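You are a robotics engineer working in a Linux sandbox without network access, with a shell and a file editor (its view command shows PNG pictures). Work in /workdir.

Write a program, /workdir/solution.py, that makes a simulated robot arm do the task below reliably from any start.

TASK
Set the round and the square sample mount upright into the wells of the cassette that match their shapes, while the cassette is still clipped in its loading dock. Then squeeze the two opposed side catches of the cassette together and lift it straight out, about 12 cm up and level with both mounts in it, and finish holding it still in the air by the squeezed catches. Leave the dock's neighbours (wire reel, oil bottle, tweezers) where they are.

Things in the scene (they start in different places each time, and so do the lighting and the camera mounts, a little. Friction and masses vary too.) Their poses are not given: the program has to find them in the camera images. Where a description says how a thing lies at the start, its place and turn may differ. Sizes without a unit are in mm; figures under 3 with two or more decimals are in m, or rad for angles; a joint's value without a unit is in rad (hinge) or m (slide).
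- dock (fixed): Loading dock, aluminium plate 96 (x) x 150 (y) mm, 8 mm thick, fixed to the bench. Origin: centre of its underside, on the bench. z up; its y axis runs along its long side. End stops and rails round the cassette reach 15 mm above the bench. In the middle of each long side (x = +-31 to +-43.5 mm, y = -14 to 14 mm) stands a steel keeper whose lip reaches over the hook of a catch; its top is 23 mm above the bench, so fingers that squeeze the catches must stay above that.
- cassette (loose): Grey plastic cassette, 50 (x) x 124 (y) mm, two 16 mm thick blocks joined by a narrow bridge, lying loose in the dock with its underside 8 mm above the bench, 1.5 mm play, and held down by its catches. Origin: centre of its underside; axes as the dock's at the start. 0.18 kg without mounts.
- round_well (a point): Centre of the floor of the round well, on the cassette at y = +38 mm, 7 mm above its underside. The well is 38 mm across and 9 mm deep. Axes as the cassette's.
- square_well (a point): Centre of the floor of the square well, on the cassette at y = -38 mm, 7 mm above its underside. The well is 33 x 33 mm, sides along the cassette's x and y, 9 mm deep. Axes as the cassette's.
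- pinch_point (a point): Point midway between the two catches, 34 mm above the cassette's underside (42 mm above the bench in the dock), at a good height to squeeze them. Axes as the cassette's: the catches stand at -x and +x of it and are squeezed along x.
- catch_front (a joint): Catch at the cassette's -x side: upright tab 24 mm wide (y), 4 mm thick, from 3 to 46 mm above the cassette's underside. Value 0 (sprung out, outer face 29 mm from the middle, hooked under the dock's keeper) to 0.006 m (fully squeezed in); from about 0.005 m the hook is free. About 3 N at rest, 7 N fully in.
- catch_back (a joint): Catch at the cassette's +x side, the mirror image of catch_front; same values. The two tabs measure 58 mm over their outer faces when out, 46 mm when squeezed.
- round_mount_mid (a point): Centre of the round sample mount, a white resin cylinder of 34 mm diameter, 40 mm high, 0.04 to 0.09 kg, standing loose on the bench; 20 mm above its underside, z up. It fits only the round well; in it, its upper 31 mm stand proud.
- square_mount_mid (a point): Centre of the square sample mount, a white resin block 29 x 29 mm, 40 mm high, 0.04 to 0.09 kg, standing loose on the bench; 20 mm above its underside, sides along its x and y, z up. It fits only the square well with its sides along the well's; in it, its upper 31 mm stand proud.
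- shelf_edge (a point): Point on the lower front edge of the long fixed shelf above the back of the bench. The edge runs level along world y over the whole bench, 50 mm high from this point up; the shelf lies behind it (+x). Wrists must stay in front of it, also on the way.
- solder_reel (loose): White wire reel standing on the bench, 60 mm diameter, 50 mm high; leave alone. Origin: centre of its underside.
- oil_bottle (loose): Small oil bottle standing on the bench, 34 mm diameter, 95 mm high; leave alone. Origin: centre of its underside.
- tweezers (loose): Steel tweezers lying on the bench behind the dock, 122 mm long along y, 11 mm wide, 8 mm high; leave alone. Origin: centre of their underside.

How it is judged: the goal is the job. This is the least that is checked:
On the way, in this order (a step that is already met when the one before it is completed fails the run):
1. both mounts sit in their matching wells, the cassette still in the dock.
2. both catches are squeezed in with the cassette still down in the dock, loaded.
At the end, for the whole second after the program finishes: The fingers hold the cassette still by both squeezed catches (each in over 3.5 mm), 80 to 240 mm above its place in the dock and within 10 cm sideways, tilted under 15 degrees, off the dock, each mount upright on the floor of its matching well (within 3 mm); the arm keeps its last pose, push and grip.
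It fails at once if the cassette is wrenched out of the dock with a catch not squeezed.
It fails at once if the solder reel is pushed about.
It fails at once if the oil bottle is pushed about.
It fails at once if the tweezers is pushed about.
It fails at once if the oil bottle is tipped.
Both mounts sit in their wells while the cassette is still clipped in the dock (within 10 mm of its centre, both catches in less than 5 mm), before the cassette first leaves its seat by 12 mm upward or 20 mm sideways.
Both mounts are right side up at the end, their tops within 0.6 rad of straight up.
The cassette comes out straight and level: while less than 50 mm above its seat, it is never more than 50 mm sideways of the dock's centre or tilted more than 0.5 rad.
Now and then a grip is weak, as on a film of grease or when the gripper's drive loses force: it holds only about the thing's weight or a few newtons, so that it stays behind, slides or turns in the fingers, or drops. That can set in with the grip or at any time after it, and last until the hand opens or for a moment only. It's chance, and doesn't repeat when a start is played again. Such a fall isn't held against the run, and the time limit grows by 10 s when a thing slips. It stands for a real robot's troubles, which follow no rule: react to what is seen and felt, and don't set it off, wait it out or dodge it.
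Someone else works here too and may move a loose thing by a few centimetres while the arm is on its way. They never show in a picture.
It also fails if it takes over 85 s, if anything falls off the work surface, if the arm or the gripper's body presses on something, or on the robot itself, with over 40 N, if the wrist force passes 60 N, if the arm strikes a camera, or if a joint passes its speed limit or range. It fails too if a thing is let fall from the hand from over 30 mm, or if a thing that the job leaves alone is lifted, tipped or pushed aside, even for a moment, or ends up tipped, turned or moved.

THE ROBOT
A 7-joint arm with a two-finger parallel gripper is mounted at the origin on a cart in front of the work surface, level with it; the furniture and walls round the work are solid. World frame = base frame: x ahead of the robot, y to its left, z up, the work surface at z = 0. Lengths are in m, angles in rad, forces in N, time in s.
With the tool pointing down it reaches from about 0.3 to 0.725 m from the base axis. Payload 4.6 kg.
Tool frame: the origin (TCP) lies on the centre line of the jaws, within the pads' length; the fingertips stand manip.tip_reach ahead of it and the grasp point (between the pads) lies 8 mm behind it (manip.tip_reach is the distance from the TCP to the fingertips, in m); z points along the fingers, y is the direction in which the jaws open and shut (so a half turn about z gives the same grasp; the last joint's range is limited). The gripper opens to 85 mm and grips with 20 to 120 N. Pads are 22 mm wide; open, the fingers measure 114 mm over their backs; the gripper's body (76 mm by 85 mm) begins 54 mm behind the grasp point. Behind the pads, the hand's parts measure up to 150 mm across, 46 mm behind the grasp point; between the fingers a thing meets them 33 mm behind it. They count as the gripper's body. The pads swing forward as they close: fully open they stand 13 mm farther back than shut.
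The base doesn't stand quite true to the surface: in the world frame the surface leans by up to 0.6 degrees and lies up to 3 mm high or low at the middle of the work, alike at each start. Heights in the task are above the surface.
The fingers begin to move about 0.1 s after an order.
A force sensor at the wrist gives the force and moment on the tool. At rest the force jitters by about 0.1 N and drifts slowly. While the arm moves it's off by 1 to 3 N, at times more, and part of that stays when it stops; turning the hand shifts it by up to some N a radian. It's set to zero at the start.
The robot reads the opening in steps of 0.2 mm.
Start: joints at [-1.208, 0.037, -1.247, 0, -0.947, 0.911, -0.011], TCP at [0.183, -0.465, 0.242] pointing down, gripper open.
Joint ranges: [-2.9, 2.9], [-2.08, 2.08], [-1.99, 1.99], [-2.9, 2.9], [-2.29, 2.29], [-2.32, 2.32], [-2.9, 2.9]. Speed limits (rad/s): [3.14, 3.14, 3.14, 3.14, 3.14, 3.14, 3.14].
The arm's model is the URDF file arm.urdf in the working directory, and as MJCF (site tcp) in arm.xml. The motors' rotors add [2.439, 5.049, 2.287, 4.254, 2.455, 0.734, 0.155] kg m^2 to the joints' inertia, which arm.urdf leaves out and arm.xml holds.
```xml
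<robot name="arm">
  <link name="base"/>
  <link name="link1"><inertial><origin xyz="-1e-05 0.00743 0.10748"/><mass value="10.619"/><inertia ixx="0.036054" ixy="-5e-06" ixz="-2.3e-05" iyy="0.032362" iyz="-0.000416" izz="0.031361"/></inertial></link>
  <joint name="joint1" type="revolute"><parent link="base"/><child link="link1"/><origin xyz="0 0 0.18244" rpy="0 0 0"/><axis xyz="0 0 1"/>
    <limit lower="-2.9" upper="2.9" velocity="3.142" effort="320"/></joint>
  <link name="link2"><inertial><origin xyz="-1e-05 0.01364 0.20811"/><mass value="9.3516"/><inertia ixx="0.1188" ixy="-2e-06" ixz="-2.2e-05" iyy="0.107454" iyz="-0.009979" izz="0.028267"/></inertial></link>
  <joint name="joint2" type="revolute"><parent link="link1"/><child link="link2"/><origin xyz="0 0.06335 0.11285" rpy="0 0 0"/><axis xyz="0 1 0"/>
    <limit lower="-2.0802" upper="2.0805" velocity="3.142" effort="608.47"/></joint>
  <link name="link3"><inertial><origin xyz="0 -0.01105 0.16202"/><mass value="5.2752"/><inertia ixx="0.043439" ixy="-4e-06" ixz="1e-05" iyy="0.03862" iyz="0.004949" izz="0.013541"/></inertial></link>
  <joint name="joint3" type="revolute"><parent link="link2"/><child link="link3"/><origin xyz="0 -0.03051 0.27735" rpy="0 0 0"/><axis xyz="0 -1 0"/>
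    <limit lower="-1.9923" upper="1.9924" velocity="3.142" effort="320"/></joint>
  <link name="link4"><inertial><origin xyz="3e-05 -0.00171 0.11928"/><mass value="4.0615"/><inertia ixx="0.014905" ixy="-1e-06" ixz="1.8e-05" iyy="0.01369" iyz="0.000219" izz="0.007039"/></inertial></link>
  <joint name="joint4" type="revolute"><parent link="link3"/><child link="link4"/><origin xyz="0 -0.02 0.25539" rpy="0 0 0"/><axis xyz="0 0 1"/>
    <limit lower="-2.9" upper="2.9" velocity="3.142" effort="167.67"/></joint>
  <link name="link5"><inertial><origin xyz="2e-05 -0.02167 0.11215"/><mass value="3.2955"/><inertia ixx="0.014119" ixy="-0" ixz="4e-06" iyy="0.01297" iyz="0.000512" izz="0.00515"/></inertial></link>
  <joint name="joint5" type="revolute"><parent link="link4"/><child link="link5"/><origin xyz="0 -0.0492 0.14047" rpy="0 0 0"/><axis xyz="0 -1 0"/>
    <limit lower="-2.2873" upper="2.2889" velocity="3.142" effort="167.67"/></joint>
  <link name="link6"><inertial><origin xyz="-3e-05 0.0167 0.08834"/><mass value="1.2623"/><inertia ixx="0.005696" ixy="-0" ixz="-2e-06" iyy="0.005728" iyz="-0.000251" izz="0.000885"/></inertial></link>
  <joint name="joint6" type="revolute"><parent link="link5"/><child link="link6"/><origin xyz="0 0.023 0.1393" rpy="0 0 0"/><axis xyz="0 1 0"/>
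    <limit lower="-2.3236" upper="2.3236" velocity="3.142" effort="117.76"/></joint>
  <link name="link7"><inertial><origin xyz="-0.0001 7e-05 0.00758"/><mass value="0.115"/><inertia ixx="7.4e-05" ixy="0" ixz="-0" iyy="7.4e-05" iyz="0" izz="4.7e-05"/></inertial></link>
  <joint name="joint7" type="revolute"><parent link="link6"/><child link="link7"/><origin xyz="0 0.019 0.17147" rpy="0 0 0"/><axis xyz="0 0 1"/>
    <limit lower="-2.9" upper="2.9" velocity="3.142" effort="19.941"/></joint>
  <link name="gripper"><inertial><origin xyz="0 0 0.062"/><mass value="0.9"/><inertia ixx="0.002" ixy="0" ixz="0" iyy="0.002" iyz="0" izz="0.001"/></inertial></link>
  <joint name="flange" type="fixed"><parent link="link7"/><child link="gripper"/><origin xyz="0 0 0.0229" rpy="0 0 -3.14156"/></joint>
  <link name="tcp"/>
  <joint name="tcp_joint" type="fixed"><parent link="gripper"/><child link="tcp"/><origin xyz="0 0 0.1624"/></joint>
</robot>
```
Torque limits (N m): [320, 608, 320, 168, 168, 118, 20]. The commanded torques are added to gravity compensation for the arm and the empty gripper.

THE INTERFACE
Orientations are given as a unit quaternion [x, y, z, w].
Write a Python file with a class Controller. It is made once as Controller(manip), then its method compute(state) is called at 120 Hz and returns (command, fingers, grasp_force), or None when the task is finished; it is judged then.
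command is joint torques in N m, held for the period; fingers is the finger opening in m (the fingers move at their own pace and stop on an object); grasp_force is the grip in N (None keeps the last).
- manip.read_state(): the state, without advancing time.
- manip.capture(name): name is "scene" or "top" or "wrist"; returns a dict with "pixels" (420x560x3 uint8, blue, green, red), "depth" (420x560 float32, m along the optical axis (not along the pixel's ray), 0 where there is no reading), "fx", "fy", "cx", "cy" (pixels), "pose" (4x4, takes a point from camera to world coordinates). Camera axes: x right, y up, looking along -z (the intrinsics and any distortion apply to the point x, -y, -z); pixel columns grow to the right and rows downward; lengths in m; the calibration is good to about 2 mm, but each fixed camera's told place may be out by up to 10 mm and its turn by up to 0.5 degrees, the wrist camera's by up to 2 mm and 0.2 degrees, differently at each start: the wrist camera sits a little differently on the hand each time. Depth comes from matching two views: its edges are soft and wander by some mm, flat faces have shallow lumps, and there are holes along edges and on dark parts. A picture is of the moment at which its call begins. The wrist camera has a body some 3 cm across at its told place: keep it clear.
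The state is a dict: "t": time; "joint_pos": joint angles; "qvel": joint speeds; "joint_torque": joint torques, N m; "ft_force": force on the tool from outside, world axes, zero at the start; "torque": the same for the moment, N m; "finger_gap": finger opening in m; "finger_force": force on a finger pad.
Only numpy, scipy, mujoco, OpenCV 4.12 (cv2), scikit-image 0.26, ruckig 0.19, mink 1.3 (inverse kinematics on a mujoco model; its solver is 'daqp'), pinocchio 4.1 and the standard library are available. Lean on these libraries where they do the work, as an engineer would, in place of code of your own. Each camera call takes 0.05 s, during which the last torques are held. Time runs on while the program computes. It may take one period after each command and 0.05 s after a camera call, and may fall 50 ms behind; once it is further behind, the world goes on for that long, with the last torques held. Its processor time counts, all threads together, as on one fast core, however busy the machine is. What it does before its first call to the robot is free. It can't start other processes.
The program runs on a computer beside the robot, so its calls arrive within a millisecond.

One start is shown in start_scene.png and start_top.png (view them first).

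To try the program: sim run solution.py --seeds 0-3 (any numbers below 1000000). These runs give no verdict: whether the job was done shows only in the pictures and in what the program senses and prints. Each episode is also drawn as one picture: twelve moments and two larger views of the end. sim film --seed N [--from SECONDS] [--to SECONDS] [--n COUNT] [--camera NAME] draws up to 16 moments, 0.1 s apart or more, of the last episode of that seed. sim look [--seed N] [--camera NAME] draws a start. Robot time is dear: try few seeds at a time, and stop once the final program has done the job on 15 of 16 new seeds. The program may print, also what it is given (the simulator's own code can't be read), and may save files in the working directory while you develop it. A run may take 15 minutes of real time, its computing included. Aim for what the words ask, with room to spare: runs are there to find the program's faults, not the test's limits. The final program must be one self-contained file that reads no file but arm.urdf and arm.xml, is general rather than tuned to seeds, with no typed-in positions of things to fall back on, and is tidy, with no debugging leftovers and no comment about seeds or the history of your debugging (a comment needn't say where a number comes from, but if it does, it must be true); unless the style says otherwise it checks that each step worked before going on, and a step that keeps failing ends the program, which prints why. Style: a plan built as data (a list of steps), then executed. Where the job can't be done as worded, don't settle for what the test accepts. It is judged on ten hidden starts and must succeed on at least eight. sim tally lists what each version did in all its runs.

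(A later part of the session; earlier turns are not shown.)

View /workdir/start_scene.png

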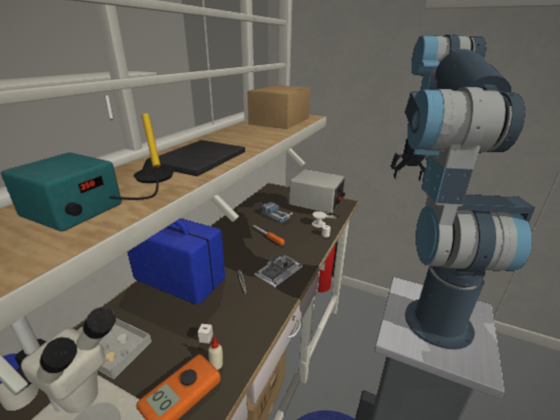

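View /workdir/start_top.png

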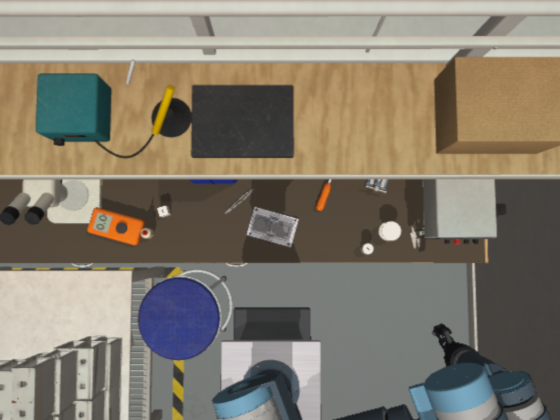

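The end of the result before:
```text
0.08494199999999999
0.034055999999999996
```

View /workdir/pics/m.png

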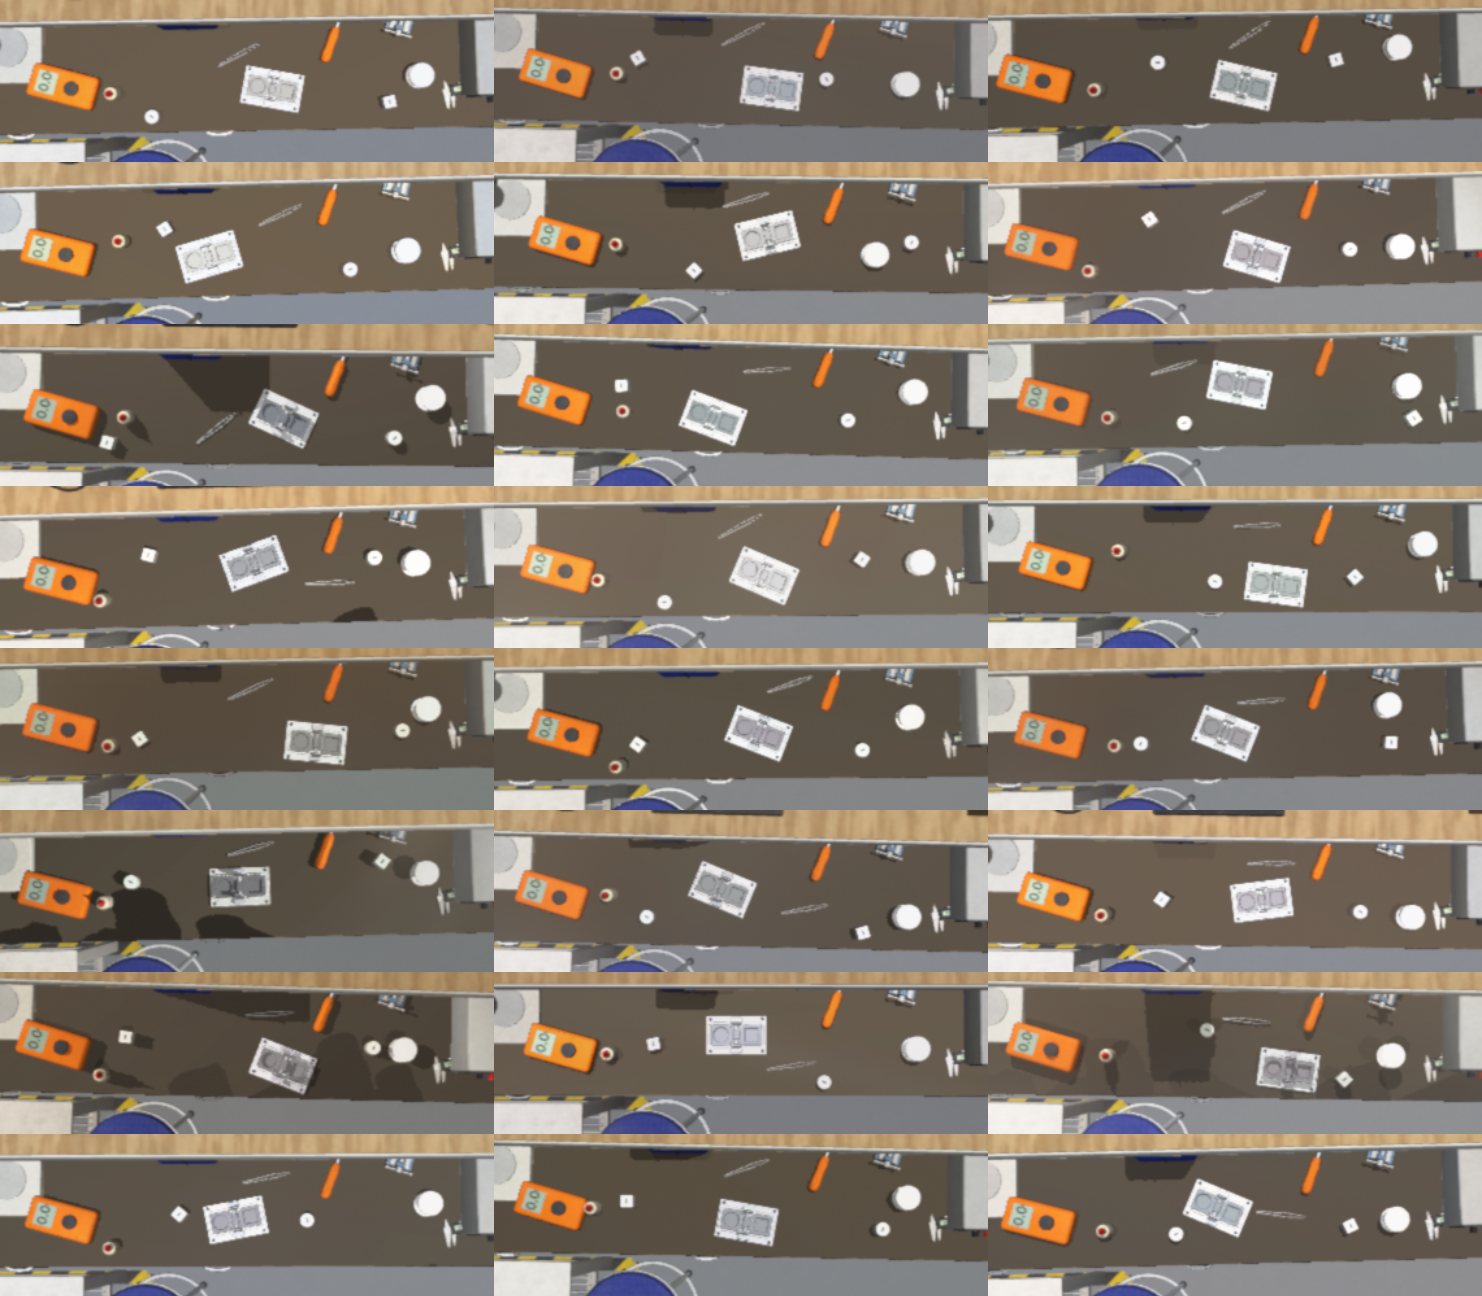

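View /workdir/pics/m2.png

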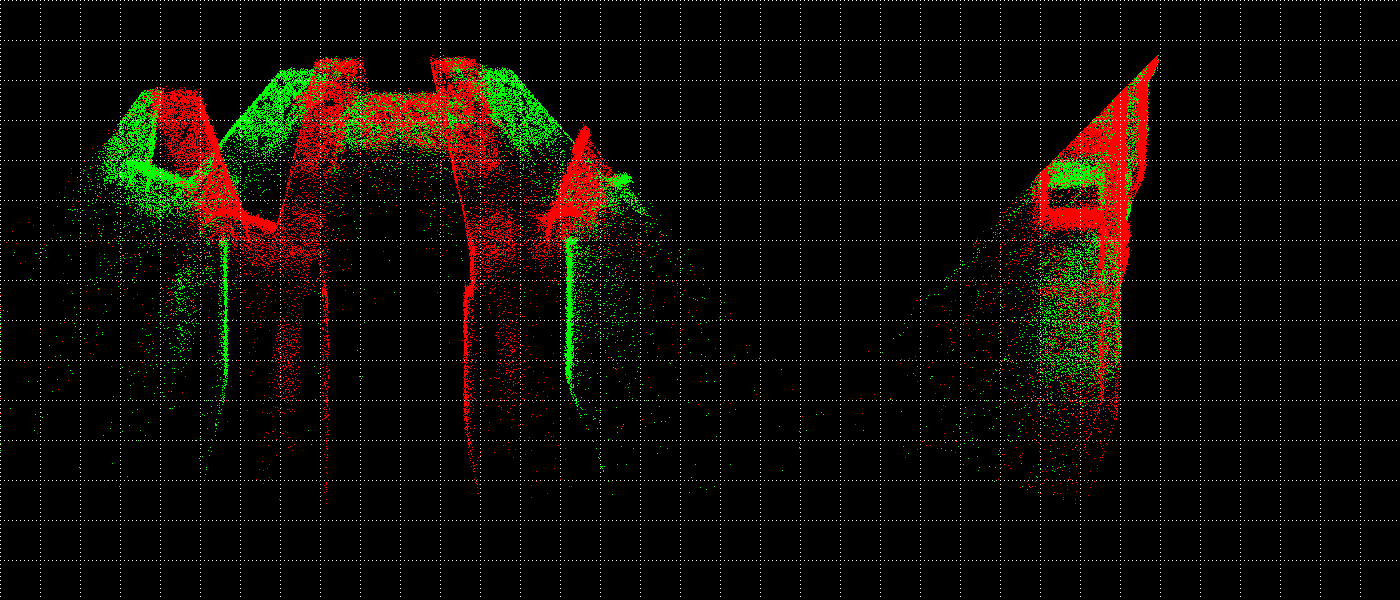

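```bash
cd /workdir; cat > solution.py <<'E'
"""Load two sample mounts into a docked cassette, then unclip the cassette and lift it out.

The job is the list of steps made by build_plan(). Each step is a generator that yields
once per control period and raises StepFailed when its own check fails.

A hand pose is the array [x, y, z, yaw, pitch, roll]. With all angles zero the fingers point
down and the wrist camera is on the +x side. Pitch leans the wrist away from the camera's
side, about the jaw axis, so a gripped thing stays upright while only the yaw changes.
"""
from dataclasses import dataclass
from itertools import product
from typing import Callable

import cv2
import mink
import mujoco
import numpy as np
import ruckig
from scipy.optimize import least_squares
from scipy.spatial.transform import Rotation
from scipy.special import expit

DT = 1 / 120
UP = np.array([0.0, 0.0, 1.0])

# Arm and hand.
JOINT_FRICTION = np.array([2.2, 3.5, 3.2, 1.0, 1.4, 1.0, 0.15])
SERVO_OMEGA = 35.0
WRIST_SETBACK = 0.357           # from the TCP back to the axis of joint 6
WRIST_RADIUS = 0.047            # housing of joint 6
WRIST_ENDS = (-0.146, 0.018)    # its ends along that axis, from the tool's centre line
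CAMERA_IN_TOOL = np.array([0.065, -0.013, -0.132])
CAMERA_TILT = np.radians(15)
CAMERA_RADIUS = 0.018
TIP_REACH = 0.011
PAD_HALF_WIDTH = 0.011
FULLY_OPEN = 0.085
YAW_RANGE = 2.45                # either side of the direction from the base to the hand
SHELF_MARGIN = 0.014

# Mounts and cassette; heights are above the cassette's underside.
MOUNT_HEIGHT = 0.040
WELL_FLOOR = 0.007
WELL_RIM = 0.016
TAB_TOP = 0.046
PINCH_TIP_HEIGHT = 0.022        # 7 mm above the keepers
SQUEEZED_GAP = 0.046
LIFT_HEIGHT = 0.12
MOUNT_GRIP = 45.0
CASSETTE_GRIP = 70.0


@dataclass(frozen=True)
class Shape:
    name: str
    width: float
    well_y: float


ROUND = Shape("round mount", 0.034, 0.038)
SQUARE = Shape("square mount", 0.029, -0.038)


@dataclass(frozen=True)
class Pace:
    speed: float
    acceleration: float
    turn_rate: float
    force_limit: float


FREE = Pace(0.45, 1.2, 1.9, 20.0)
CARRY = Pace(0.22, 0.6, 1.2, 12.0)
APPROACH = Pace(0.07, 0.4, 0.6, 8.0)
TOUCH = Pace(0.018, 0.2, 0.3, 5.0)
UNCLIP = Pace(0.02, 0.2, 0.3, 13.0)


class StepFailed(Exception):
    """A step's check failed; the plan goes on from the named step, or repeats this one."""

    def __init__(self, why, resume=None):
        super().__init__(why)
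        self.resume = resume


# ---------------------------------------------------------------- geometry

def wrap(angle, period=2 * np.pi):
    return (angle + period / 2) % period - period / 2


def rot_z(angle):
    return Rotation.from_euler("z", angle).as_matrix()


def rotation_of(pose):
    """Tool rotation of one pose or of a stack of poses."""
    return Rotation.from_euler("ZYX", pose[..., 3:] * [1, -1, 1] + [0, 0, np.pi]).as_matrix()


def raised(pose, height):
    return pose + [0, 0, height, 0, 0, 0]


def fingertip_z(gap):
    """Fingertips' place along the tool axis: the pads swing back as they open."""
    return TIP_REACH - 0.013 * (gap / FULLY_OPEN) ** 2.4


def hand_outline(gap):
    """Points on the leading faces of pads, linkages, body and camera, in the tool frame."""
    def face(half_x, y_from, y_to, z):
        xs = np.linspace(-half_x, half_x, int(2 * half_x / 0.008) + 2)
        ys = np.linspace(y_from, y_to, int((y_to - y_from) / 0.008) + 2)
        return np.array(list(product(xs, ys, [z])))

    tip, inner = fingertip_z(gap), gap / 2
    finger = np.vstack([face(PAD_HALF_WIDTH, inner, inner + 0.015, tip),
                        face(0.020, inner, inner + 0.020, tip - 0.034),
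                        face(0.020, inner + 0.020, inner + 0.033, tip - 0.050),
                        face(0.020, 0.045, max(0.068, inner + 0.033), -0.062)])
    camera = face(CAMERA_RADIUS, -CAMERA_RADIUS, CAMERA_RADIUS, CAMERA_RADIUS) + CAMERA_IN_TOOL
    return np.vstack([finger, finger * [1, -1, 1], face(0.038, -0.043, 0.043, -0.062), camera])


def to_world(poses, points):
    """Tool-frame points for each of a stack of poses."""
    return points @ rotation_of(poses).swapaxes(-1, -2) + poses[..., None, :3]


def housing_front(centre, axis):
    """Largest world x of the joint 6 housing."""
    along = axis[..., 0]
    return (centre[..., 0] + np.maximum(*(end * along for end in WRIST_ENDS))
            + WRIST_RADIUS * np.sqrt(1 - along ** 2))


def shelf_room(poses, shelf_x):
    """Spare room to the shelf. The camera, well below it, may come up to its edge."""
    rotation = rotation_of(poses)
    centre = poses[..., :3] - WRIST_SETBACK * rotation[..., 2]
    axis = np.cross(centre * [1, 1, 0], rotation[..., 2])
    axis /= np.linalg.norm(axis, axis=-1, keepdims=True)
    camera_x = poses[..., 0] + rotation[..., 0, :] @ CAMERA_IN_TOOL
    return shelf_x - np.maximum(housing_front(centre, axis) + SHELF_MARGIN,
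                                camera_x + CAMERA_RADIUS - 0.008)


def feasible(poses, shelf_x):
    heading = np.arctan2(poses[..., 1], poses[..., 0])
    return (shelf_room(poses, shelf_x) >= 0) & (abs(poses[..., 3] - heading) < YAW_RANGE)


def pose_placing(point_in_tool, point, yaw, pitch=0.0, roll=0.0):
    """The pose with these angles that puts a tool-frame point at a world point."""
    pose = np.array([0, 0, 0, yaw, pitch, roll], float)
    pose[:3] = point - rotation_of(pose) @ point_in_tool
    return pose


def path_poses(start, goal, bow, s):
    """Straight path, bowed toward the robot in its middle."""
    s = np.asarray(s)[..., None]
    return start + (goal - start) * s - np.array([bow, 0, 0, 0, 0, 0]) * 4 * s * (1 - s)


# ---------------------------------------------------------------- perception

def camera_points(picture, shift=0.0):
    depth = picture["depth"]
    rows, columns = (np.arange(n, dtype=np.float32) for n in depth.shape)
    local = cv2.merge([depth * (columns - np.float32(picture["cx"])) / np.float32(picture["fx"]),
                       depth * (np.float32(picture["cy"]) - rows[:, None]) / np.float32(picture["fy"]),
                       -depth])
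    pose = picture["pose"][:3].copy()
    pose[:, 3] += shift
    return cv2.transform(local, pose)


def shelf_front(points):
    """World x of the shelf's front face: the nearest surface well above the bench."""
    x, y, z = points.T
    x = x[(x > 0.45) & (abs(y) < 0.55) & (z > 0.25) & (z < 0.6)]
    if len(x) < 300:
        raise StepFailed("the shelf is not in view")
    return float(np.median(x[x < np.percentile(x, 2) + 0.012]))


def grow(mask, radius):
    return cv2.dilate(mask.view(np.uint8), np.ones((2 * radius + 1,) * 2, np.uint8)).view(bool)


def fit_plane(points):
    centre = points.mean(0, dtype=float)
    normal = np.linalg.eigh(np.cov(points.T))[1][:, 0]
    return centre, normal * np.sign(normal[2])


class View:
    """A wrist picture as world points, with slopes and a mask of the hand."""

    def __init__(self, picture, position, rotation, camera_shift, gap):
        self.position, self.rotation = position, rotation
        depth = picture["depth"]
        patched = np.where(depth > 0, depth, cv2.medianBlur(depth, 5))
        self.points = camera_points({**picture, "depth": patched}, rotation @ camera_shift)
        self.valid = patched > 0
        smooth = cv2.blur(self.points, (3, 3))
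        (ax, ay, az), (bx, by, bz) = (cv2.split(cv2.Sobel(smooth, cv2.CV_32F, *order, ksize=5))
                                      for order in ((1, 0), (0, 1)))
        nx, ny, nz = ay * bz - az * by, az * bx - ax * bz, ax * by - ay * bx
        self.flatness = abs(nz) / np.sqrt(nx * nx + ny * ny + nz * nz + 1e-20)
        _, saturation, value = cv2.split(cv2.cvtColor(cv2.blur(picture["pixels"], (2, 2)),
                                                      cv2.COLOR_BGR2HSV))
        self.pale = (saturation < 70) & (value > 75)
        self.red = (saturation > 150) & (picture["pixels"][..., 1] < 0.3 * picture["pixels"][..., 2])
        ahead = self.points @ rotation[:, 2].astype(np.float32) - position @ rotation[:, 2]
        self.hand = grow(self.valid & (ahead < fingertip_z(gap)) & (value < 60), 5)


class Bench:
    """The bench's plane and a map of the heights of what stands on it."""

    CELL = 0.003
    CORNER = np.array([0.30, -0.66])
    SIZE = (150, 440)

    def __init__(self, views):
        points = np.vstack([v.points[::6, ::6][v.valid[::6, ::6]] for v in views]).astype(float)
        points = points[abs(points[:, 2]) < 0.012]
        design = np.c_[points[:, :2], np.ones(len(points))]
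        self.plane = least_squares(lambda w: design @ w - points[:, 2], [0, 0, np.median(points[:, 2])],
                                   jac=lambda w: design, loss="cauchy", f_scale=0.001, max_nfev=10).x
        self.heights = np.zeros(self.SIZE, np.float32)
        for view in views:
            self.update(view)

    def level(self, points):
        return points[..., 0] * self.plane[0] + points[..., 1] * self.plane[1] + self.plane[2]

    def height(self, points):
        return points[..., 2] - self.level(points)

    def cells(self, points):
        index = ((points[..., :2] - self.CORNER) / self.CELL).astype(int)
        return index[..., 0].clip(0, self.SIZE[0] - 1), index[..., 1].clip(0, self.SIZE[1] - 1)

    def centres(self):
        return np.stack(np.indices(self.SIZE), -1) * self.CELL + self.CORNER + self.CELL / 2

    def update(self, view):
        """Overwrite the cells this view shows; steep smears at depth edges are left out."""
        use = (view.valid & ~view.hand & ((view.flatness > 0.45) | view.red))[::2, ::2]
        points = view.points[::2, ::2][use]
        height = self.height(points)
        points, height = points[height > -0.02], height[height > -0.02]
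        fresh = np.full(self.SIZE, -1.0)
        np.maximum.at(fresh, self.cells(points), height.clip(0))
        self.heights[fresh >= 0] = fresh[fresh >= 0]

    def obstacles(self, without=None, radius=0.0):
        heights = self.heights.copy()
        if without is not None:
            heights[np.linalg.norm(self.centres() - without[:2], axis=-1) < radius] = 0
        return heights

    def headroom(self, heights, points, margin):
        """Least height of each set of points over the obstacles within a sideways margin."""
        size = 2 * round(margin / self.CELL) + 1
        widened = cv2.dilate(heights, cv2.getStructuringElement(cv2.MORPH_ELLIPSE, (size, size)))
        return (self.height(points) - widened[self.cells(points)]).min(-1)

    def clearance(self, heights, points):
        """The widest margin, up to 18 mm, that each set of points keeps when coming down."""
        margins = np.arange(1, 7) * self.CELL
        return self.CELL * sum(self.headroom(heights, points, m) > m / 2 for m in margins)


@dataclass
class Face:
    """The upward face of a mount."""
    shape: Shape
    centre: np.ndarray
    normal: np.ndarray
    yaw: float
    standing: bool

    @property
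    def tilt(self):
        return np.arccos(self.normal[2])


def measure_face(points, core, allowed):
    """Grow a flat patch to its outline; returns its centre, normal and outline in its plane."""
    centre, normal = fit_plane(points[core])
    offset = (points - centre) @ normal
    _, labels = cv2.connectedComponents((allowed & (abs(offset) < 0.002)).view(np.uint8))
    label = np.bincount(labels[core], minlength=2)[1:].argmax() + 1
    across = np.cross(normal, [1, 0, 0])
    across /= np.linalg.norm(across)
    axes = np.array([np.cross(across, normal), across])
    flat = ((points[core | (labels == label)] - centre) @ axes.T).astype(np.float32)
    outline = cv2.convexHull(flat * 1000)
    moments = cv2.moments(outline)
    middle = np.array([moments["m10"], moments["m01"]]) / moments["m00"] / 1000
    return centre + middle @ axes, normal, outline / 1000, flat - middle


def find_faces(view, bench):
    """All mounts that the view shows whole."""
    allowed = view.valid & view.pale & (bench.height(view.points) > 0.025)
    cores = (allowed & (view.flatness > 0.85)).view(np.uint8)
    cores = cv2.morphologyEx(cores, cv2.MORPH_OPEN, np.ones((5, 5), np.uint8))
    count, labels, stats, _ = cv2.connectedComponentsWithStats(cores)
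    faces = []
    for label in range(1, count):
        left, top, width, height, area = stats[label]
        if (area < 200 or min(left, top) < 8
                or left + width > cores.shape[1] - 8 or top + height > cores.shape[0] - 8):
            continue
        window = np.s_[top - 8:top + height + 8, left - 8:left + width + 8]
        centre, normal, outline, flat = measure_face(view.points[window], labels[window] == label,
                                                     allowed[window])
        short, long = sorted(cv2.minAreaRect(outline)[1])
        spokes = flat[:, 0] + 1j * flat[:, 1]
        corners = -np.sum(spokes ** 4) / np.sum(abs(spokes) ** 4)
        if 0.024 < short and long < 0.038 and long - short < 0.006 and bench.height(centre) > 0.034:
            shape = SQUARE if abs(corners) > 0.18 else ROUND
            faces.append(Face(shape, centre, normal, np.angle(corners) / 4, True))
    return faces


@dataclass
class Cassette:
    origin: np.ndarray
    yaw: float

    def point(self, y, z):
        return self.origin + rot_z(self.yaw) @ [0, y, z]

    def seat(self, shape):
        """Where the centre of a mount's top belongs."""
        return self.point(shape.well_y, WELL_FLOOR + MOUNT_HEIGHT)


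def inside_box(x, y, half_x, half_y):
    return np.minimum(half_x - abs(x), half_y - abs(y))


def cassette_relief(x, y, blur):
    """Height of the empty cassette's two blocks; the dock's rails are level with the well floors."""
    block = inside_box(x, abs(y) - ROUND.well_y, 0.025, 0.024)
    well = np.maximum(0.019 - np.hypot(x, y - ROUND.well_y),
                      inside_box(x, y - SQUARE.well_y, 0.0165, 0.0165))
    return WELL_FLOOR + (WELL_RIM - WELL_FLOOR) * expit(np.minimum(block, -well) / blur)


def find_cassette(bench):
    """Rough place of the docked cassette, by matching its relief against the height map."""
    half = 30
    grid = np.stack(np.indices((2 * half + 1,) * 2), -1) * bench.CELL - half * bench.CELL
    heights = bench.heights.clip(0, 0.03)
    best = (np.inf,)
    for yaw in np.radians(np.arange(-90, 90, 5)):
        x, y = np.moveaxis(grid @ rot_z(yaw)[:2, :2], -1, 0)
        relief = 0.008 * (inside_box(x, y, 0.048, 0.075) > 0)
        relief += cassette_relief(x, y, 0.001) * (inside_box(x, y, 0.030, 0.067) > 0)
        relief[inside_box(x, y, 0.043, 0.014) > 0] = 0.026
        score = cv2.matchTemplate(heights, relief.astype(np.float32), cv2.TM_CCOEFF_NORMED)
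        _, peak, _, (column, row) = cv2.minMaxLoc(score)
        best = min(best, (-peak, yaw, row + half, column + half))
    mismatch, yaw, row, column = best
    if mismatch > -0.6:
        raise StepFailed("the dock is not in view")
    origin = np.r_[bench.centres()[row, column], 0]
    origin[2] = bench.level(origin) + 0.008
    return Cassette(origin, yaw)


def fit_cassette(view, guess):
    """Fit the empty cassette to a close view; the wells tell which end is which."""
    points = view.points[::2, ::2][(view.valid & ~view.hand)[::2, ::2]].astype(float)

    def local(fit, chosen):
        return ((chosen - fit[:3]) @ rot_z(fit[3])).T

    def misfit(fit, chosen, blur):
        x, y, z = local(fit, chosen)
        return (z - cassette_relief(x, y, blur)) * 1000

    def refine(fit, blur):
        x, y, z = local(fit, points)
        chosen = points[(abs(x) < 0.029) & (abs(y) > 0.018) & (abs(y) < 0.066) & (z < 0.021)]
        if len(chosen) < 1000:
            raise StepFailed("the cassette is not in view")
        return least_squares(misfit, fit, args=(chosen, blur), loss="soft_l1",
                             x_scale=[1, 1, 1, 20], ftol=1e-4, max_nfev=15)

    rough = refine(np.r_[guess.origin, guess.yaw], 0.002).x
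    result = min((refine(rough + [0, 0, 0, turn], 0.0007) for turn in (0, np.pi)),
                 key=lambda r: r.cost / len(r.fun))
    if np.median(abs(result.fun)) > 1.2:
        raise StepFailed("what is seen in the dock does not fit an empty cassette")
    return Cassette(result.x[:3], wrap(result.x[3]))


# ---------------------------------------------------------------- arm

class Arm:
    """Follows self.pose by differential inverse kinematics and a model-based joint servo."""

    def __init__(self):
        self.model = mujoco.MjModel.from_xml_path("arm.xml")
        self.data = mujoco.MjData(self.model)
        self.reference = mink.Configuration(self.model)
        self.tool_task = mink.FrameTask("tcp", "site", position_cost=1.0, orientation_cost=0.5)
        self.posture_task = mink.PostureTask(self.model, [0, 0, 1e-3, 0, 1e-3, 1e-3, 0], gain=0.02)
        self.limits = [mink.ConfigurationLimit(self.model, gain=0.1, min_distance_from_limits=0.06),
                       mink.VelocityLimit(self.model, {f"joint{i}": 2.5 for i in range(1, 8)})]
        self.velocity = np.zeros(7)
        self.integral = np.zeros(7)
        self.pose = None

    def start(self, joints):
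        self.reference.update(joints)
        self.posture_task.set_target(joints)
        position, rotation = self.tool(joints)
        self.pose = np.r_[position, np.arctan2(rotation[1, 0], rotation[0, 0]), 0, 0]

    def tool(self, joints):
        self.data.qpos[:] = joints
        mujoco.mj_kinematics(self.model, self.data)
        site = self.data.site("tcp")
        return site.xpos.copy(), site.xmat.reshape(3, 3).copy()

    def wrist_front(self):
        link = self.reference.data.body("link6")
        axis = link.xmat.reshape(3, 3)[:, 1]
        return housing_front(link.xpos + axis * self.model.body("link7").pos[1], axis)

    def inverse_dynamics(self, joints, velocity, acceleration):
        self.data.qpos[:], self.data.qvel[:], self.data.qacc[:] = joints, velocity, acceleration
        mujoco.mj_inverse(self.model, self.data)
        return self.data.qfrc_inverse.copy()

    def torque(self, joints, speeds):
        error = self.reference.q - joints
        self.tool_task.set_target(mink.SE3.from_rotation_and_translation(
            mink.SO3.from_matrix(rotation_of(self.pose)), self.pose[:3]))
        velocity = mink.solve_ik(self.reference, [self.tool_task, self.posture_task], DT, "daqp",
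                                 damping=1e-9, limits=self.limits)
        self.reference.integrate_inplace(velocity, DT)
        self.integral = np.clip(self.integral + 6 * SERVO_OMEGA ** 2 * error * DT, -12, 12)
        acceleration = (np.clip((velocity - self.velocity) / DT, -12, 12) + SERVO_OMEGA ** 2 * error
                        + 1.6 * SERVO_OMEGA * ((velocity + self.velocity) / 2 - speeds) + self.integral)
        self.velocity = velocity
        return (self.inverse_dynamics(joints, speeds, acceleration) - self.inverse_dynamics(joints, 0, 0)
                + JOINT_FRICTION * np.tanh(velocity / 0.01))


# ---------------------------------------------------------------- the job

@dataclass
class Grasp:
    pose: np.ndarray
    clearance: float


@dataclass
class Held:
    """A gripped mount: the centre of its top in the tool frame, and the pitch that sets it upright."""
    shape: Shape
    top: np.ndarray
    pitch: float


@dataclass(frozen=True)
class Step:
    name: str
    action: Callable
    arguments: tuple = ()
    tries: int = 4


def build_plan():
    plan = [Step("find shelf", Controller.find_shelf),
            Step("survey bench", Controller.survey),
            Step("measure cassette", Controller.measure_cassette)]
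    for shape in (ROUND, SQUARE):
        plan += [Step(f"pick {shape.name}", Controller.pick, (shape,), tries=5),
                 Step(f"seat {shape.name}", Controller.seat, (shape,))]
    return plan + [Step("check load", Controller.check_load),
                   Step("squeeze catches", Controller.squeeze),
                   Step("lift cassette", Controller.lift)]


class Controller:
    def __init__(self, manip):
        self.manip = manip
        self.arm = Arm()
        self.state = None
        self.opening, self.grip = FULLY_OPEN, MOUNT_GRIP
        self.camera_shift = np.zeros(3)
        self.shelf_x = None
        self.bench = None
        self.cassette = None
        self.mounts = {}
        self.held = None
        self.pinch = None
        self.program = self.execute(build_plan())

    def compute(self, state):
        self.state = state
        if self.arm.pose is None:
            self.arm.start(state["joint_pos"])
        try:
            next(self.program)
        except StopIteration:
            return None
        return self.arm.torque(self.state["joint_pos"], self.state["qvel"]), self.opening, self.grip

    def execute(self, plan):
        names = [step.name for step in plan]
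        failures = dict.fromkeys(names, 0)
        index = 0
        while index < len(plan):
            step = plan[index]
            try:
                yield from step.action(self, *step.arguments)
                index += 1
            except StepFailed as failure:
                failures[step.name] += 1
                print(f"{self.state['t']:.1f} s: '{step.name}' failed: {failure}")
                if failures[step.name] >= step.tries:
                    print(f"Giving up: '{step.name}' failed {step.tries} times.")
                    return
                index = names.index(failure.resume or step.name)
                yield
        print(f"{self.state['t']:.1f} s: done, holding the loaded cassette.")

    # ------------------------------------------------------------ motion

    @property
    def gap(self):
        return self.state["finger_gap"]

    def wait(self, seconds):
        for _ in range(round(seconds / DT)):
            yield

    def move(self, goal, pace, bow=0.0, stop_if=None):
        """Move to goal; returns False if a contact or stop_if() ended the move early."""
        start = self.arm.pose.copy()
        length = np.linalg.norm(goal[:3] - start[:3]) + 2 * bow
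        turn = np.linalg.norm(goal[3:] - start[3:])
        if length < 1e-5 and turn < 1e-4:
            return True
        request, output = ruckig.InputParameter(1), ruckig.OutputParameter(1)
        acceleration = 1 / max(length / pace.acceleration, turn / (2.5 * pace.turn_rate))
        request.target_position = [1.0]
        request.max_velocity = [1 / max(length / pace.speed, turn / pace.turn_rate)]
        request.max_acceleration, request.max_jerk = [acceleration], [10 * acceleration]
        timing = ruckig.Ruckig(1, DT)
        tare, front = self.state["ft_force"].copy(), self.arm.wrist_front()
        result, unhindered = ruckig.Result.Working, True
        while result == ruckig.Result.Working:
            result = timing.update(request, output)
            output.pass_to_input(request)
            self.arm.pose = path_poses(start, goal, bow, output.new_position[0])
            yield
            contact = np.linalg.norm(self.state["ft_force"] - tare) > pace.force_limit
            at_shelf = self.arm.wrist_front() > max(self.shelf_x - 0.003, front + 0.001)
            if unhindered and (contact or at_shelf or (stop_if and stop_if())):
                unhindered = False
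                request.control_interface = ruckig.ControlInterface.Velocity
                braking = 2.0 / max(length, 0.3 * turn)
                request.max_acceleration, request.max_jerk = [braking], [60 * braking]
        return unhindered

    def travel(self, goal, pace=FREE, stop_if=None):
        """Up, across and down to goal, over whatever is on the bench and in front of the shelf."""
        start, samples = self.arm.pose, np.linspace(0, 1, 50)
        for bow in np.arange(0, 0.1, 0.01):
            poses = path_poses(start, goal, bow, samples)
            room = shelf_room(poses, self.shelf_x)
            if room.min() >= min(0, room[0], room[-1]) - 0.002:
                break
        level = min(start[2], goal[2])
        if self.bench:
            outline = hand_outline(max(self.opening, self.gap))
            heights = self.bench.obstacles()
            if self.held:
                outline = np.vstack([outline, self.held_outline()])
            else:
                heights = np.maximum(heights, MOUNT_HEIGHT)
            poses[:, 2] = level
            level += max(0, 0.02 - self.bench.headroom(heights, to_world(poses, outline), 0.015).min())
        over_start, over_goal = (raised(p, max(0, level - p[2])) for p in (start, goal))
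        for pose, leg_bow in ((over_start, 0), (over_goal, bow), (goal, 0)):
            if not (yield from self.move(pose, pace, leg_bow, stop_if)):
                return False
        return True

    def go(self, goal):
        if not (yield from self.travel(goal)):
            yield from self.rise(0.03)
            raise StepFailed("the arm met something on its way")

    def rise(self, height):
        yield from self.move(raised(self.arm.pose, height), Pace(0.25, 0.8, 1.0, 35.0))

    def fingers(self, opening, grip=None):
        """Order the fingers and wait until they have come to rest."""
        self.opening, self.grip = opening, grip or self.grip
        yield from self.wait(0.2)
        gaps = []
        while len(gaps) < 240 and (len(gaps) < 15 or np.ptp(gaps[-15:]) > 0.0003):
            gaps.append(self.gap)
            yield

    # ------------------------------------------------------------ looking

    def look(self, update_map=True):
        yield from self.wait(0.1)
        position, rotation = self.arm.tool(self.state["joint_pos"])
        view = View(self.manip.capture("wrist"), position, rotation, self.camera_shift, self.gap)
        if self.bench and update_map:
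            self.bench.update(view)
        yield
        return view

    def pose_above(self, point, height, yaw):
        """Put the camera over a point, leaning back no more than the shelf demands."""
        for lean in np.radians(np.arange(0, 40, 2)):
            pose = pose_placing(CAMERA_IN_TOOL, point + height * UP, yaw,
                                lean * np.cos(yaw), -lean * np.sin(yaw))
            if shelf_room(pose, self.shelf_x) >= 0:
                break
        return pose

    def find_shelf(self):
        """Find the shelf roughly with the scene camera, then closely with the wrist camera."""
        picture = self.manip.capture("scene")
        self.shelf_x = shelf_front(camera_points(picture)[picture["depth"] > 0])
        yield
        side = np.sign(self.arm.pose[1])
        yield from self.go(pose_placing(CAMERA_IN_TOOL, [self.shelf_x - 0.16, 0.3 * side, 0.5], 0, 0.75))
        view = yield from self.look()
        self.shelf_x = shelf_front(view.points[view.valid & ~view.hand])

    def survey(self):
        """Map the bench from three views and note where the mounts are."""
        self.opening = FULLY_OPEN
        views = []
        for y in np.array([0.3, 0, -0.3]) * np.sign(self.arm.pose[1]):
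            yield from self.go(pose_placing(CAMERA_IN_TOOL, [self.shelf_x - 0.16, y, 0.37], 0, CAMERA_TILT))
            views.append((yield from self.look()))
        self.bench = self.bench or Bench(views)
        sightings = []
        for view in views:
            yield
            sightings += [(abs(face.centre[1] - view.position[1]), face)
                          for face in find_faces(view, self.bench)]
        self.mounts = {face.shape: face for _, face in sorted(sightings, key=lambda s: -s[0])}
        for shape in (ROUND, SQUARE):
            if shape not in self.mounts:
                raise StepFailed(f"the {shape.name} is nowhere to be seen")

    def measure_cassette(self):
        """Fit the cassette from opposite sides; the difference is the camera's mounting error."""
        self.camera_shift = np.zeros(3)
        cassette = find_cassette(self.bench)
        fits, rotations = [], []
        for side in np.array([1, -1]) * np.sign(self.mounts[ROUND].centre[1] - cassette.origin[1]):
            yaw = wrap(cassette.yaw, np.pi) + side * np.pi / 2
            centre = cassette.origin + rot_z(yaw) @ [0.012, 0, 0]
            yield from self.go(self.pose_above(centre, 0.27, yaw))
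            view = yield from self.look()
            cassette = fit_cassette(view, cassette)
            fits.append(cassette)
            rotations.append(view.rotation)
        shift = np.linalg.solve((rotations[0] - rotations[1])[:2, :2], (fits[1].origin - fits[0].origin)[:2])
        twist = wrap(fits[1].yaw - fits[0].yaw)
        if np.linalg.norm(shift) > 0.006 or abs(twist) > 0.04:
            raise StepFailed("the two views of the cassette disagree")
        self.camera_shift = np.r_[shift, 0]
        origin = np.mean([f.origin + r @ self.camera_shift for f, r in zip(fits, rotations)], axis=0)
        self.cassette = Cassette(origin, fits[0].yaw + twist / 2)

    def sight(self, shape, near, within):
        """Look for a mount near a point; returns its face, or None."""
        view = yield from self.look(update_map=not self.held)
        faces = [face for face in find_faces(view, self.bench)
                 if face.shape is shape and np.linalg.norm(face.centre - near) < within]
        return min(faces, key=lambda face: np.linalg.norm(face.centre - near), default=None)

    # ------------------------------------------------------------ mounts

    def seating_pose(self, held, from_yaw):
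        """The handiest pose that stands the held mount in its well, or None."""
        yaws = wrap(self.cassette.yaw + np.arange(4) * np.pi / 2)
        poses = np.array([pose_placing(held.top, self.cassette.seat(held.shape), yaw, held.pitch)
                          for yaw in yaws])
        poses = poses[feasible(poses, self.shelf_x)]
        return min(poses, key=lambda pose: abs(pose[3] - from_yaw), default=None)

    def plan_grasp(self, face):
        """Choose yaw, lean and depth of a grasp that clears the shelf and the neighbours."""
        shape = face.shape
        yaws = (np.radians(np.arange(-135, 136, 15)) if shape is ROUND
                else wrap(face.yaw + np.arange(4) * np.pi / 2))
        poses, costs = [], []
        for pitch, depth in product(np.radians(np.arange(0, 31, 5)), (0.018, 0.013)):
            tips = np.array([0, 0, fingertip_z(shape.width)])
            sink = depth - PAD_HALF_WIDTH * np.sin(pitch) / 2
            top = tips - [0, 0, sink / np.cos(pitch)] + [sink * np.tan(pitch) * 0.5, 0, 0]
            if self.seating_pose(Held(shape, top, pitch), 0) is None:
                continue
            for yaw in yaws:
                poses.append(pose_placing(top, face.centre, yaw, pitch))
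                costs.append(pitch + 0.08 * abs(yaw - self.arm.pose[3]) + 0.08 * abs(yaw) + 60 * (0.018 - depth))
        poses, costs = np.array(poses), np.array(costs)
        usable = feasible(poses, self.shelf_x)
        if not usable.any():
            raise StepFailed(f"the {shape.name} is too far under the shelf")
        poses, costs = poses[usable], costs[usable]
        clearance = self.bench.clearance(self.bench.obstacles(face.centre, 0.028),
                                         to_world(poses, hand_outline(shape.width + 0.022)))
        best = np.argmin(costs - 14 * np.sqrt(clearance))
        if clearance[best] == 0:
            raise StepFailed(f"there is no room to grasp the {shape.name}")
        return Grasp(poses[best], clearance[best])

    def held_outline(self):
        """Points round the held mount's underside, in the tool frame."""
        level = rotation_of(np.array([0, 0, 0, 0, self.held.pitch, 0]))
        corners = np.array(list(product(*[np.linspace(-0.017, 0.017, 4)] * 2, [-MOUNT_HEIGHT])))
        return self.held.top + corners @ level

    def holding(self):
        return abs(self.gap - self.held.shape.width) < 0.003

    def inspect_held(self):
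        """Measure the mount between the fingers again; returns how far it has slipped, or None."""
        held = self.held
        expected = to_world(self.arm.pose, held.top[None])[0]
        face = yield from self.sight(held.shape, expected, 0.03)
        if face is None or not self.holding():
            return None
        position, rotation = self.arm.tool(self.state["joint_pos"])
        top, normal = (face.centre - position) @ rotation * [1, 0, 1], face.normal @ rotation
        pitch = np.arctan2(normal[0], -normal[2])
        self.held = Held(held.shape, top, pitch if abs(pitch - held.pitch) > 0.04 else held.pitch)
        return np.linalg.norm(top - held.top) + 0.03 * abs(self.held.pitch - held.pitch)

    def let_go(self):
        """Open the fingers a little and draw the hand up off the mount."""
        width = max(self.gap, self.held.shape.width)
        self.held = None
        yield from self.fingers(width + 0.014)
        yield from self.rise(0.07)

    def pick(self, shape):
        face = self.mounts[shape]
        self.opening = FULLY_OPEN
        yield from self.go(raised(self.plan_grasp(face).pose, 0.12))
        face = yield from self.sight(shape, face.centre, 0.15)
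        if face is None:
            yield from self.survey()
            raise StepFailed(f"the {shape.name} was not where it was last seen")
        self.mounts[shape] = face

        grasp = self.plan_grasp(face).pose
        self.opening = shape.width + 0.022
        yield from self.go(raised(grasp, 0.045))
        close = yield from self.sight(shape, face.centre, 0.005)
        if close is None or abs(self.gap - self.opening) > 0.004:
            raise StepFailed(f"the {shape.name} has moved")
        grasp[:3] += close.centre - face.centre
        if shape is SQUARE:
            grasp[3] += wrap(close.yaw - grasp[3], np.pi / 2)
            grasp = pose_placing((close.centre - grasp[:3]) @ rotation_of(self.arm.pose), close.centre, *grasp[3:])
        if not (yield from self.move(grasp, APPROACH)):
            yield from self.rise(0.04)
            raise StepFailed(f"the fingers met something beside the {shape.name}")

        yield from self.fingers(0.0, MOUNT_GRIP)
        self.held = Held(shape, (close.centre - grasp[:3]) @ rotation_of(grasp), grasp[4] if close.tilt < 0.08 else 0)
        slip = None
        if self.holding():
            yield from self.move(raised(grasp, 0.012), APPROACH)
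            slip = yield from self.inspect_held()
        if slip is None or (slip > 0.003 and close.tilt < 0.08):
            if self.holding():
                yield from self.move(grasp, TOUCH)
            yield from self.let_go()
            raise StepFailed(f"the {shape.name} did not come up firmly")
        self.bench.heights = self.bench.obstacles(close.centre, 0.028)

    def seat(self, shape):
        pick_again = f"pick {shape.name}"
        seat = self.cassette.seat(shape)
        goal = self.seating_pose(self.held, self.arm.pose[3])
        yield from self.travel(raised(goal, 0.032), CARRY, stop_if=lambda: not self.holding())
        for height in (0.016,):
            if (yield from self.inspect_held()) is None:
                self.mounts[shape].centre = to_world(self.arm.pose, self.held.top[None])[0]
                yield from self.let_go()
                raise StepFailed(f"the {shape.name} slipped out of the fingers", pick_again)
            goal = self.seating_pose(self.held, self.arm.pose[3])
            yield from self.move(raised(goal, height), APPROACH)
        yield from self.wait(0.1)
        yield from self.move(raised(goal, -0.003), TOUCH)
        short = self.arm.pose[2] - goal[2]
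        if short > 0.004:
            yield from self.move(raised(goal, 0.02), APPROACH)
            raise StepFailed(f"the {shape.name} caught on the rim of its well")
        yield from self.let_go()
        face = yield from self.sight(shape, seat, 0.1)
        if face is None or not self.seated(face):
            self.mounts[shape].centre = seat if face is None else face.centre
            raise StepFailed(f"the {shape.name} is not sitting in its well", pick_again)
        self.mounts[shape] = face

    def seated(self, face):
        error = face.centre - self.cassette.seat(face.shape)
        return face.standing and np.hypot(*error[:2]) < 0.006 and abs(error[2]) < 0.003 and face.tilt < 0.08

    # ------------------------------------------------------------ cassette

    def plan_pinch(self, cassette):
        """Jaws across the catches, leaning as little as the shelf allows."""
        tips = np.array([0, 0, fingertip_z(SQUEEZED_GAP)])
        poses, costs = [], []
        for side, pitch, roll in product((-1, 1), np.radians([0, 4, 8]), np.radians(np.arange(7))):
            yaw = wrap(cassette.yaw, np.pi) + side * np.pi / 2
            pinch = cassette.point(0, PINCH_TIP_HEIGHT + 0.012 + PAD_HALF_WIDTH * np.sin(pitch))
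            poses.append(pose_placing(tips - [0, 0, 0.012], pinch, yaw, pitch, -side * roll))
            costs.append(pitch + 4 * roll + 0.01 * abs(yaw - self.arm.pose[3]))
        poses = np.array(poses)
        usable = feasible(poses, self.shelf_x)
        if not usable.any():
            raise StepFailed("the cassette is too far under the shelf")
        return poses[np.argmin(np.where(usable, costs, np.inf))]

    def check_load(self):
        self.opening = FULLY_OPEN
        self.pinch = self.plan_pinch(self.cassette)
        yield from self.go(self.pose_above(self.cassette.origin, 0.27, self.pinch[3]))
        view = yield from self.look()
        faces = {face.shape: face for face in find_faces(view, self.bench)}
        self.mounts.update(faces)
        for shape in (ROUND, SQUARE):
            if shape not in faces or not self.seated(faces[shape]):
                raise StepFailed(f"the {shape.name} is not in its well", f"pick {shape.name}")

    def squeezed(self):
        return abs(self.gap - SQUEEZED_GAP) < 0.001

    def squeeze(self):
        self.opening = 0.074
        yield from self.go(raised(self.pinch, 0.05))
        if not (yield from self.move(self.pinch, APPROACH)):
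            yield from self.rise(0.05)
            raise StepFailed("the fingers met something beside the catches", "check load")
        yield from self.fingers(0.0, CASSETTE_GRIP)
        if not self.squeezed():
            gap = self.gap
            yield from self.fingers(0.074)
            raise StepFailed(f"the catches did not close in (gap {gap * 1000:.1f} mm)")

    def lift(self):
        def slipping():
            return not self.squeezed()
        ok = yield from self.move(raised(self.pinch, 0.012), UNCLIP, stop_if=slipping)
        view = yield from self.look(False)
        ok = ok and (yield from self.move(raised(self.pinch, LIFT_HEIGHT), CARRY, stop_if=slipping))
        view = yield from self.look(False)
        yield from self.wait(0.5)
E
cat > hooks.py <<'E'

# ---- dev hooks
import pickle, time
np.set_printoptions(precision=4,suppress=True,linewidth=160)
_C=Controller
class _M:
    def __init__(s,m,c): s.m=m; s.c=c; s.tip_reach=m.tip_reach
    def capture(s,n):
        p=s.m.capture(n); c=s.c
        c.caps.append(dict(pic=p,name=n,t=c.state['t'],tool=c.arm.tool(c.state['joint_pos']),shift=c.camera_shift.copy(),gap=c.gap,held=c.held is not None)); return p
    def read_state(s): return s.m.read_state()
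class Controller(_C):
    def __init__(s,m):
        s.caps=[]; s.log=[]; super().__init__(_M(m,s))
    def compute(s,st):
        try: r=super().compute(st)
        except Exception:
            import traceback; traceback.print_exc(); r=None
        s.log.append(np.r_[st['t'],s.arm.pose,s.arm.tool(st['joint_pos'])[0],st['ft_force'],st['finger_gap'],st['finger_force'],s.opening,s.arm.wrist_front(),st['joint_pos'],st['torque']])
        if r is None or (st['t']>83 and not hasattr(s,'dumped')):
            s.dumped=1
            L=np.array(s.log); print('shelf',round(s.shelf_x,4),'min room mm',round((s.shelf_x-L[:,16].max())*1000,1),'shift',s.camera_shift*1000,s.cassette)
            f='data/run_%d.pkl'%int(time.time()*10); print(f)
            pickle.dump(dict(caps=s.caps,log=L,plane=s.bench and s.bench.plane,heights=s.bench and s.bench.heights),open(f,'wb'))
        return r
    def sight(s,shape,near,within):
        f=yield from super().sight(shape,near,within)
        if VERBOSE: print('  %.1f'%s.state['t'],shape.name,'held' if s.held else '',f and ((f.centre-near)*1000).round(1),f and round(f.tilt,3))
        return f
    def plan_grasp(s,*a,**k):
        g=super().plan_grasp(*a,**k)
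        if VERBOSE: print('  %.1f'%s.state['t'],g)
        return g
VERBOSE=True
E
cat > mk.sh <<'E'
cat solution.py hooks.py > dev.py
E
cat > t1.py <<'E'
from solution import *
import time
np.set_printoptions(precision=3,suppress=True,linewidth=160)
print(rotation_of(np.array([0,0,0,0,.2,0])),rotation_of(np.array([0,0,0,np.pi/2,0,-.2])))
a=Arm(); q0=np.array([-1.208, 0.037, -1.247, 0, -0.947, 0.911, -0.011]); a.start(q0)
def go(g,n=150):
    s=a.pose.copy()
    for i in range(n+40):
        a.pose=path_poses(s,g,0,min(1,i/n)); a.torque(a.reference.q,a.velocity)
    p,R=a.tool(a.reference.q)
    print(g,a.reference.q.round(2),'err %.1f'%(1000*np.linalg.norm(p-g[:3])),'front %.3f'%a.wrist_front(),'pred %.3f'%(0.62-shelf_room(g,.62)-SHELF_MARGIN))
t=time.time()
go(pose_placing(CAMERA_IN_TOOL,[.46,-.3,.5],0,.75))
for y in(-.3,0,.3): go(pose_placing(CAMERA_IN_TOOL,[.46,y,.37],0,.26))
for g in ([.55,.35,.03,.7,.3,0],[.55,.35,.03,-.8,.4,0],[.55,.35,.15,-.8,.4,0],[.45,.0,.05,0,.5,0],[.45,.0,.05,1.57,.5,0],[.55,.1,.05,-1.57,.3,0],[.55,-.4,.03,1.57,.3,0],[.44,.15,.03,0,.3,0],[.55,0,.04,1.57,0,-.1]): go(np.array(g))
print((time.time()-t)/13/190)
E
python t1.py
```

```text
[[ 0.98  -0.     0.199]
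 [-0.    -1.    -0.   ]
 [ 0.199  0.    -0.98 ]] [[ 0.     0.98   0.199]
 [ 1.    -0.    -0.   ]
 [ 0.     0.199 -0.98 ]]
[ 0.502 -0.313  0.359  0.     0.75   0.   ] [-1.05 -0.33 -1.59  0.64 -0.86  0.61 -0.98] err 0.0 front 0.307 pred 0.456
[ 0.431 -0.313  0.226  0.     0.26   0.   ] [-0.8  -0.12 -1.47  0.19 -0.9   0.71 -0.78] err 0.0 front 0.386 pred 0.456
[ 0.431 -0.013  0.226  0.     0.26   0.   ] [-0.06 -0.55 -1.8   0.02 -0.99  0.65 -0.06] err 0.0 front 0.387 pred 0.456
[0.431 0.287 0.226 0.    0.26  0.   ] [ 0.73 -0.18 -1.53 -0.17 -0.91  0.69  0.71] err 0.0 front 0.468 pred 0.469
[0.55 0.35 0.03 0.7  0.3  0.  ] [ 0.52  0.26 -1.52  0.06 -0.67  0.39 -0.2 ] err 0.0 front 0.581 pred 0.585
[ 0.55  0.35  0.03 -0.8   0.4   0.  ] [ 0.83  0.61 -1.13 -0.4  -0.73  0.71  1.69] err 0.0 front 0.591 pred 0.584
[ 0.55  0.35  0.15 -0.8   0.4   0.  ] [ 0.83  0.52 -0.99 -0.4  -0.77  0.88  1.6 ] err 0.0 front 0.585 pred 0.584
[0.45 0.   0.05 0.   0.5  0.  ] [-0.03 -0.14 -1.93  0.02 -1.86 -1.01 -0.04] err 0.0 front 0.327 pred 0.440
[0.45 0.   0.05 1.57 0.5  0.  ] [-0.48  0.14 -1.64  0.44 -0.98  0.61 -2.09] err 0.0 front 0.500 pred 0.500
[ 0.55  0.1   0.05 -1.57  0.3   0.  ] [ 0.35  0.96 -0.43 -0.26 -1.97 -0.12  1.81] err 22.9 front 0.645 pred 0.643
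[ 0.55 -0.4   0.03  1.57  0.3   0.  ] [-0.66  0.99 -0.43  0.16 -1.71  0.05 -2.03] err 94.6 front 0.558 pred 0.597
[0.44 0.15 0.03 0.   0.3  0.  ] [ 0.46  0.02 -1.73 -0.15 -1.6  -0.47  0.51] err 0.0 front 0.444 pred 0.459
[ 0.55  0.    0.04  1.57  0.   -0.1 ] [-0.01  0.16 -1.57  0.   -0.81  0.51 -1.58] err 0.0 front 0.562 pred 0.561
0.0001276766240355457
```

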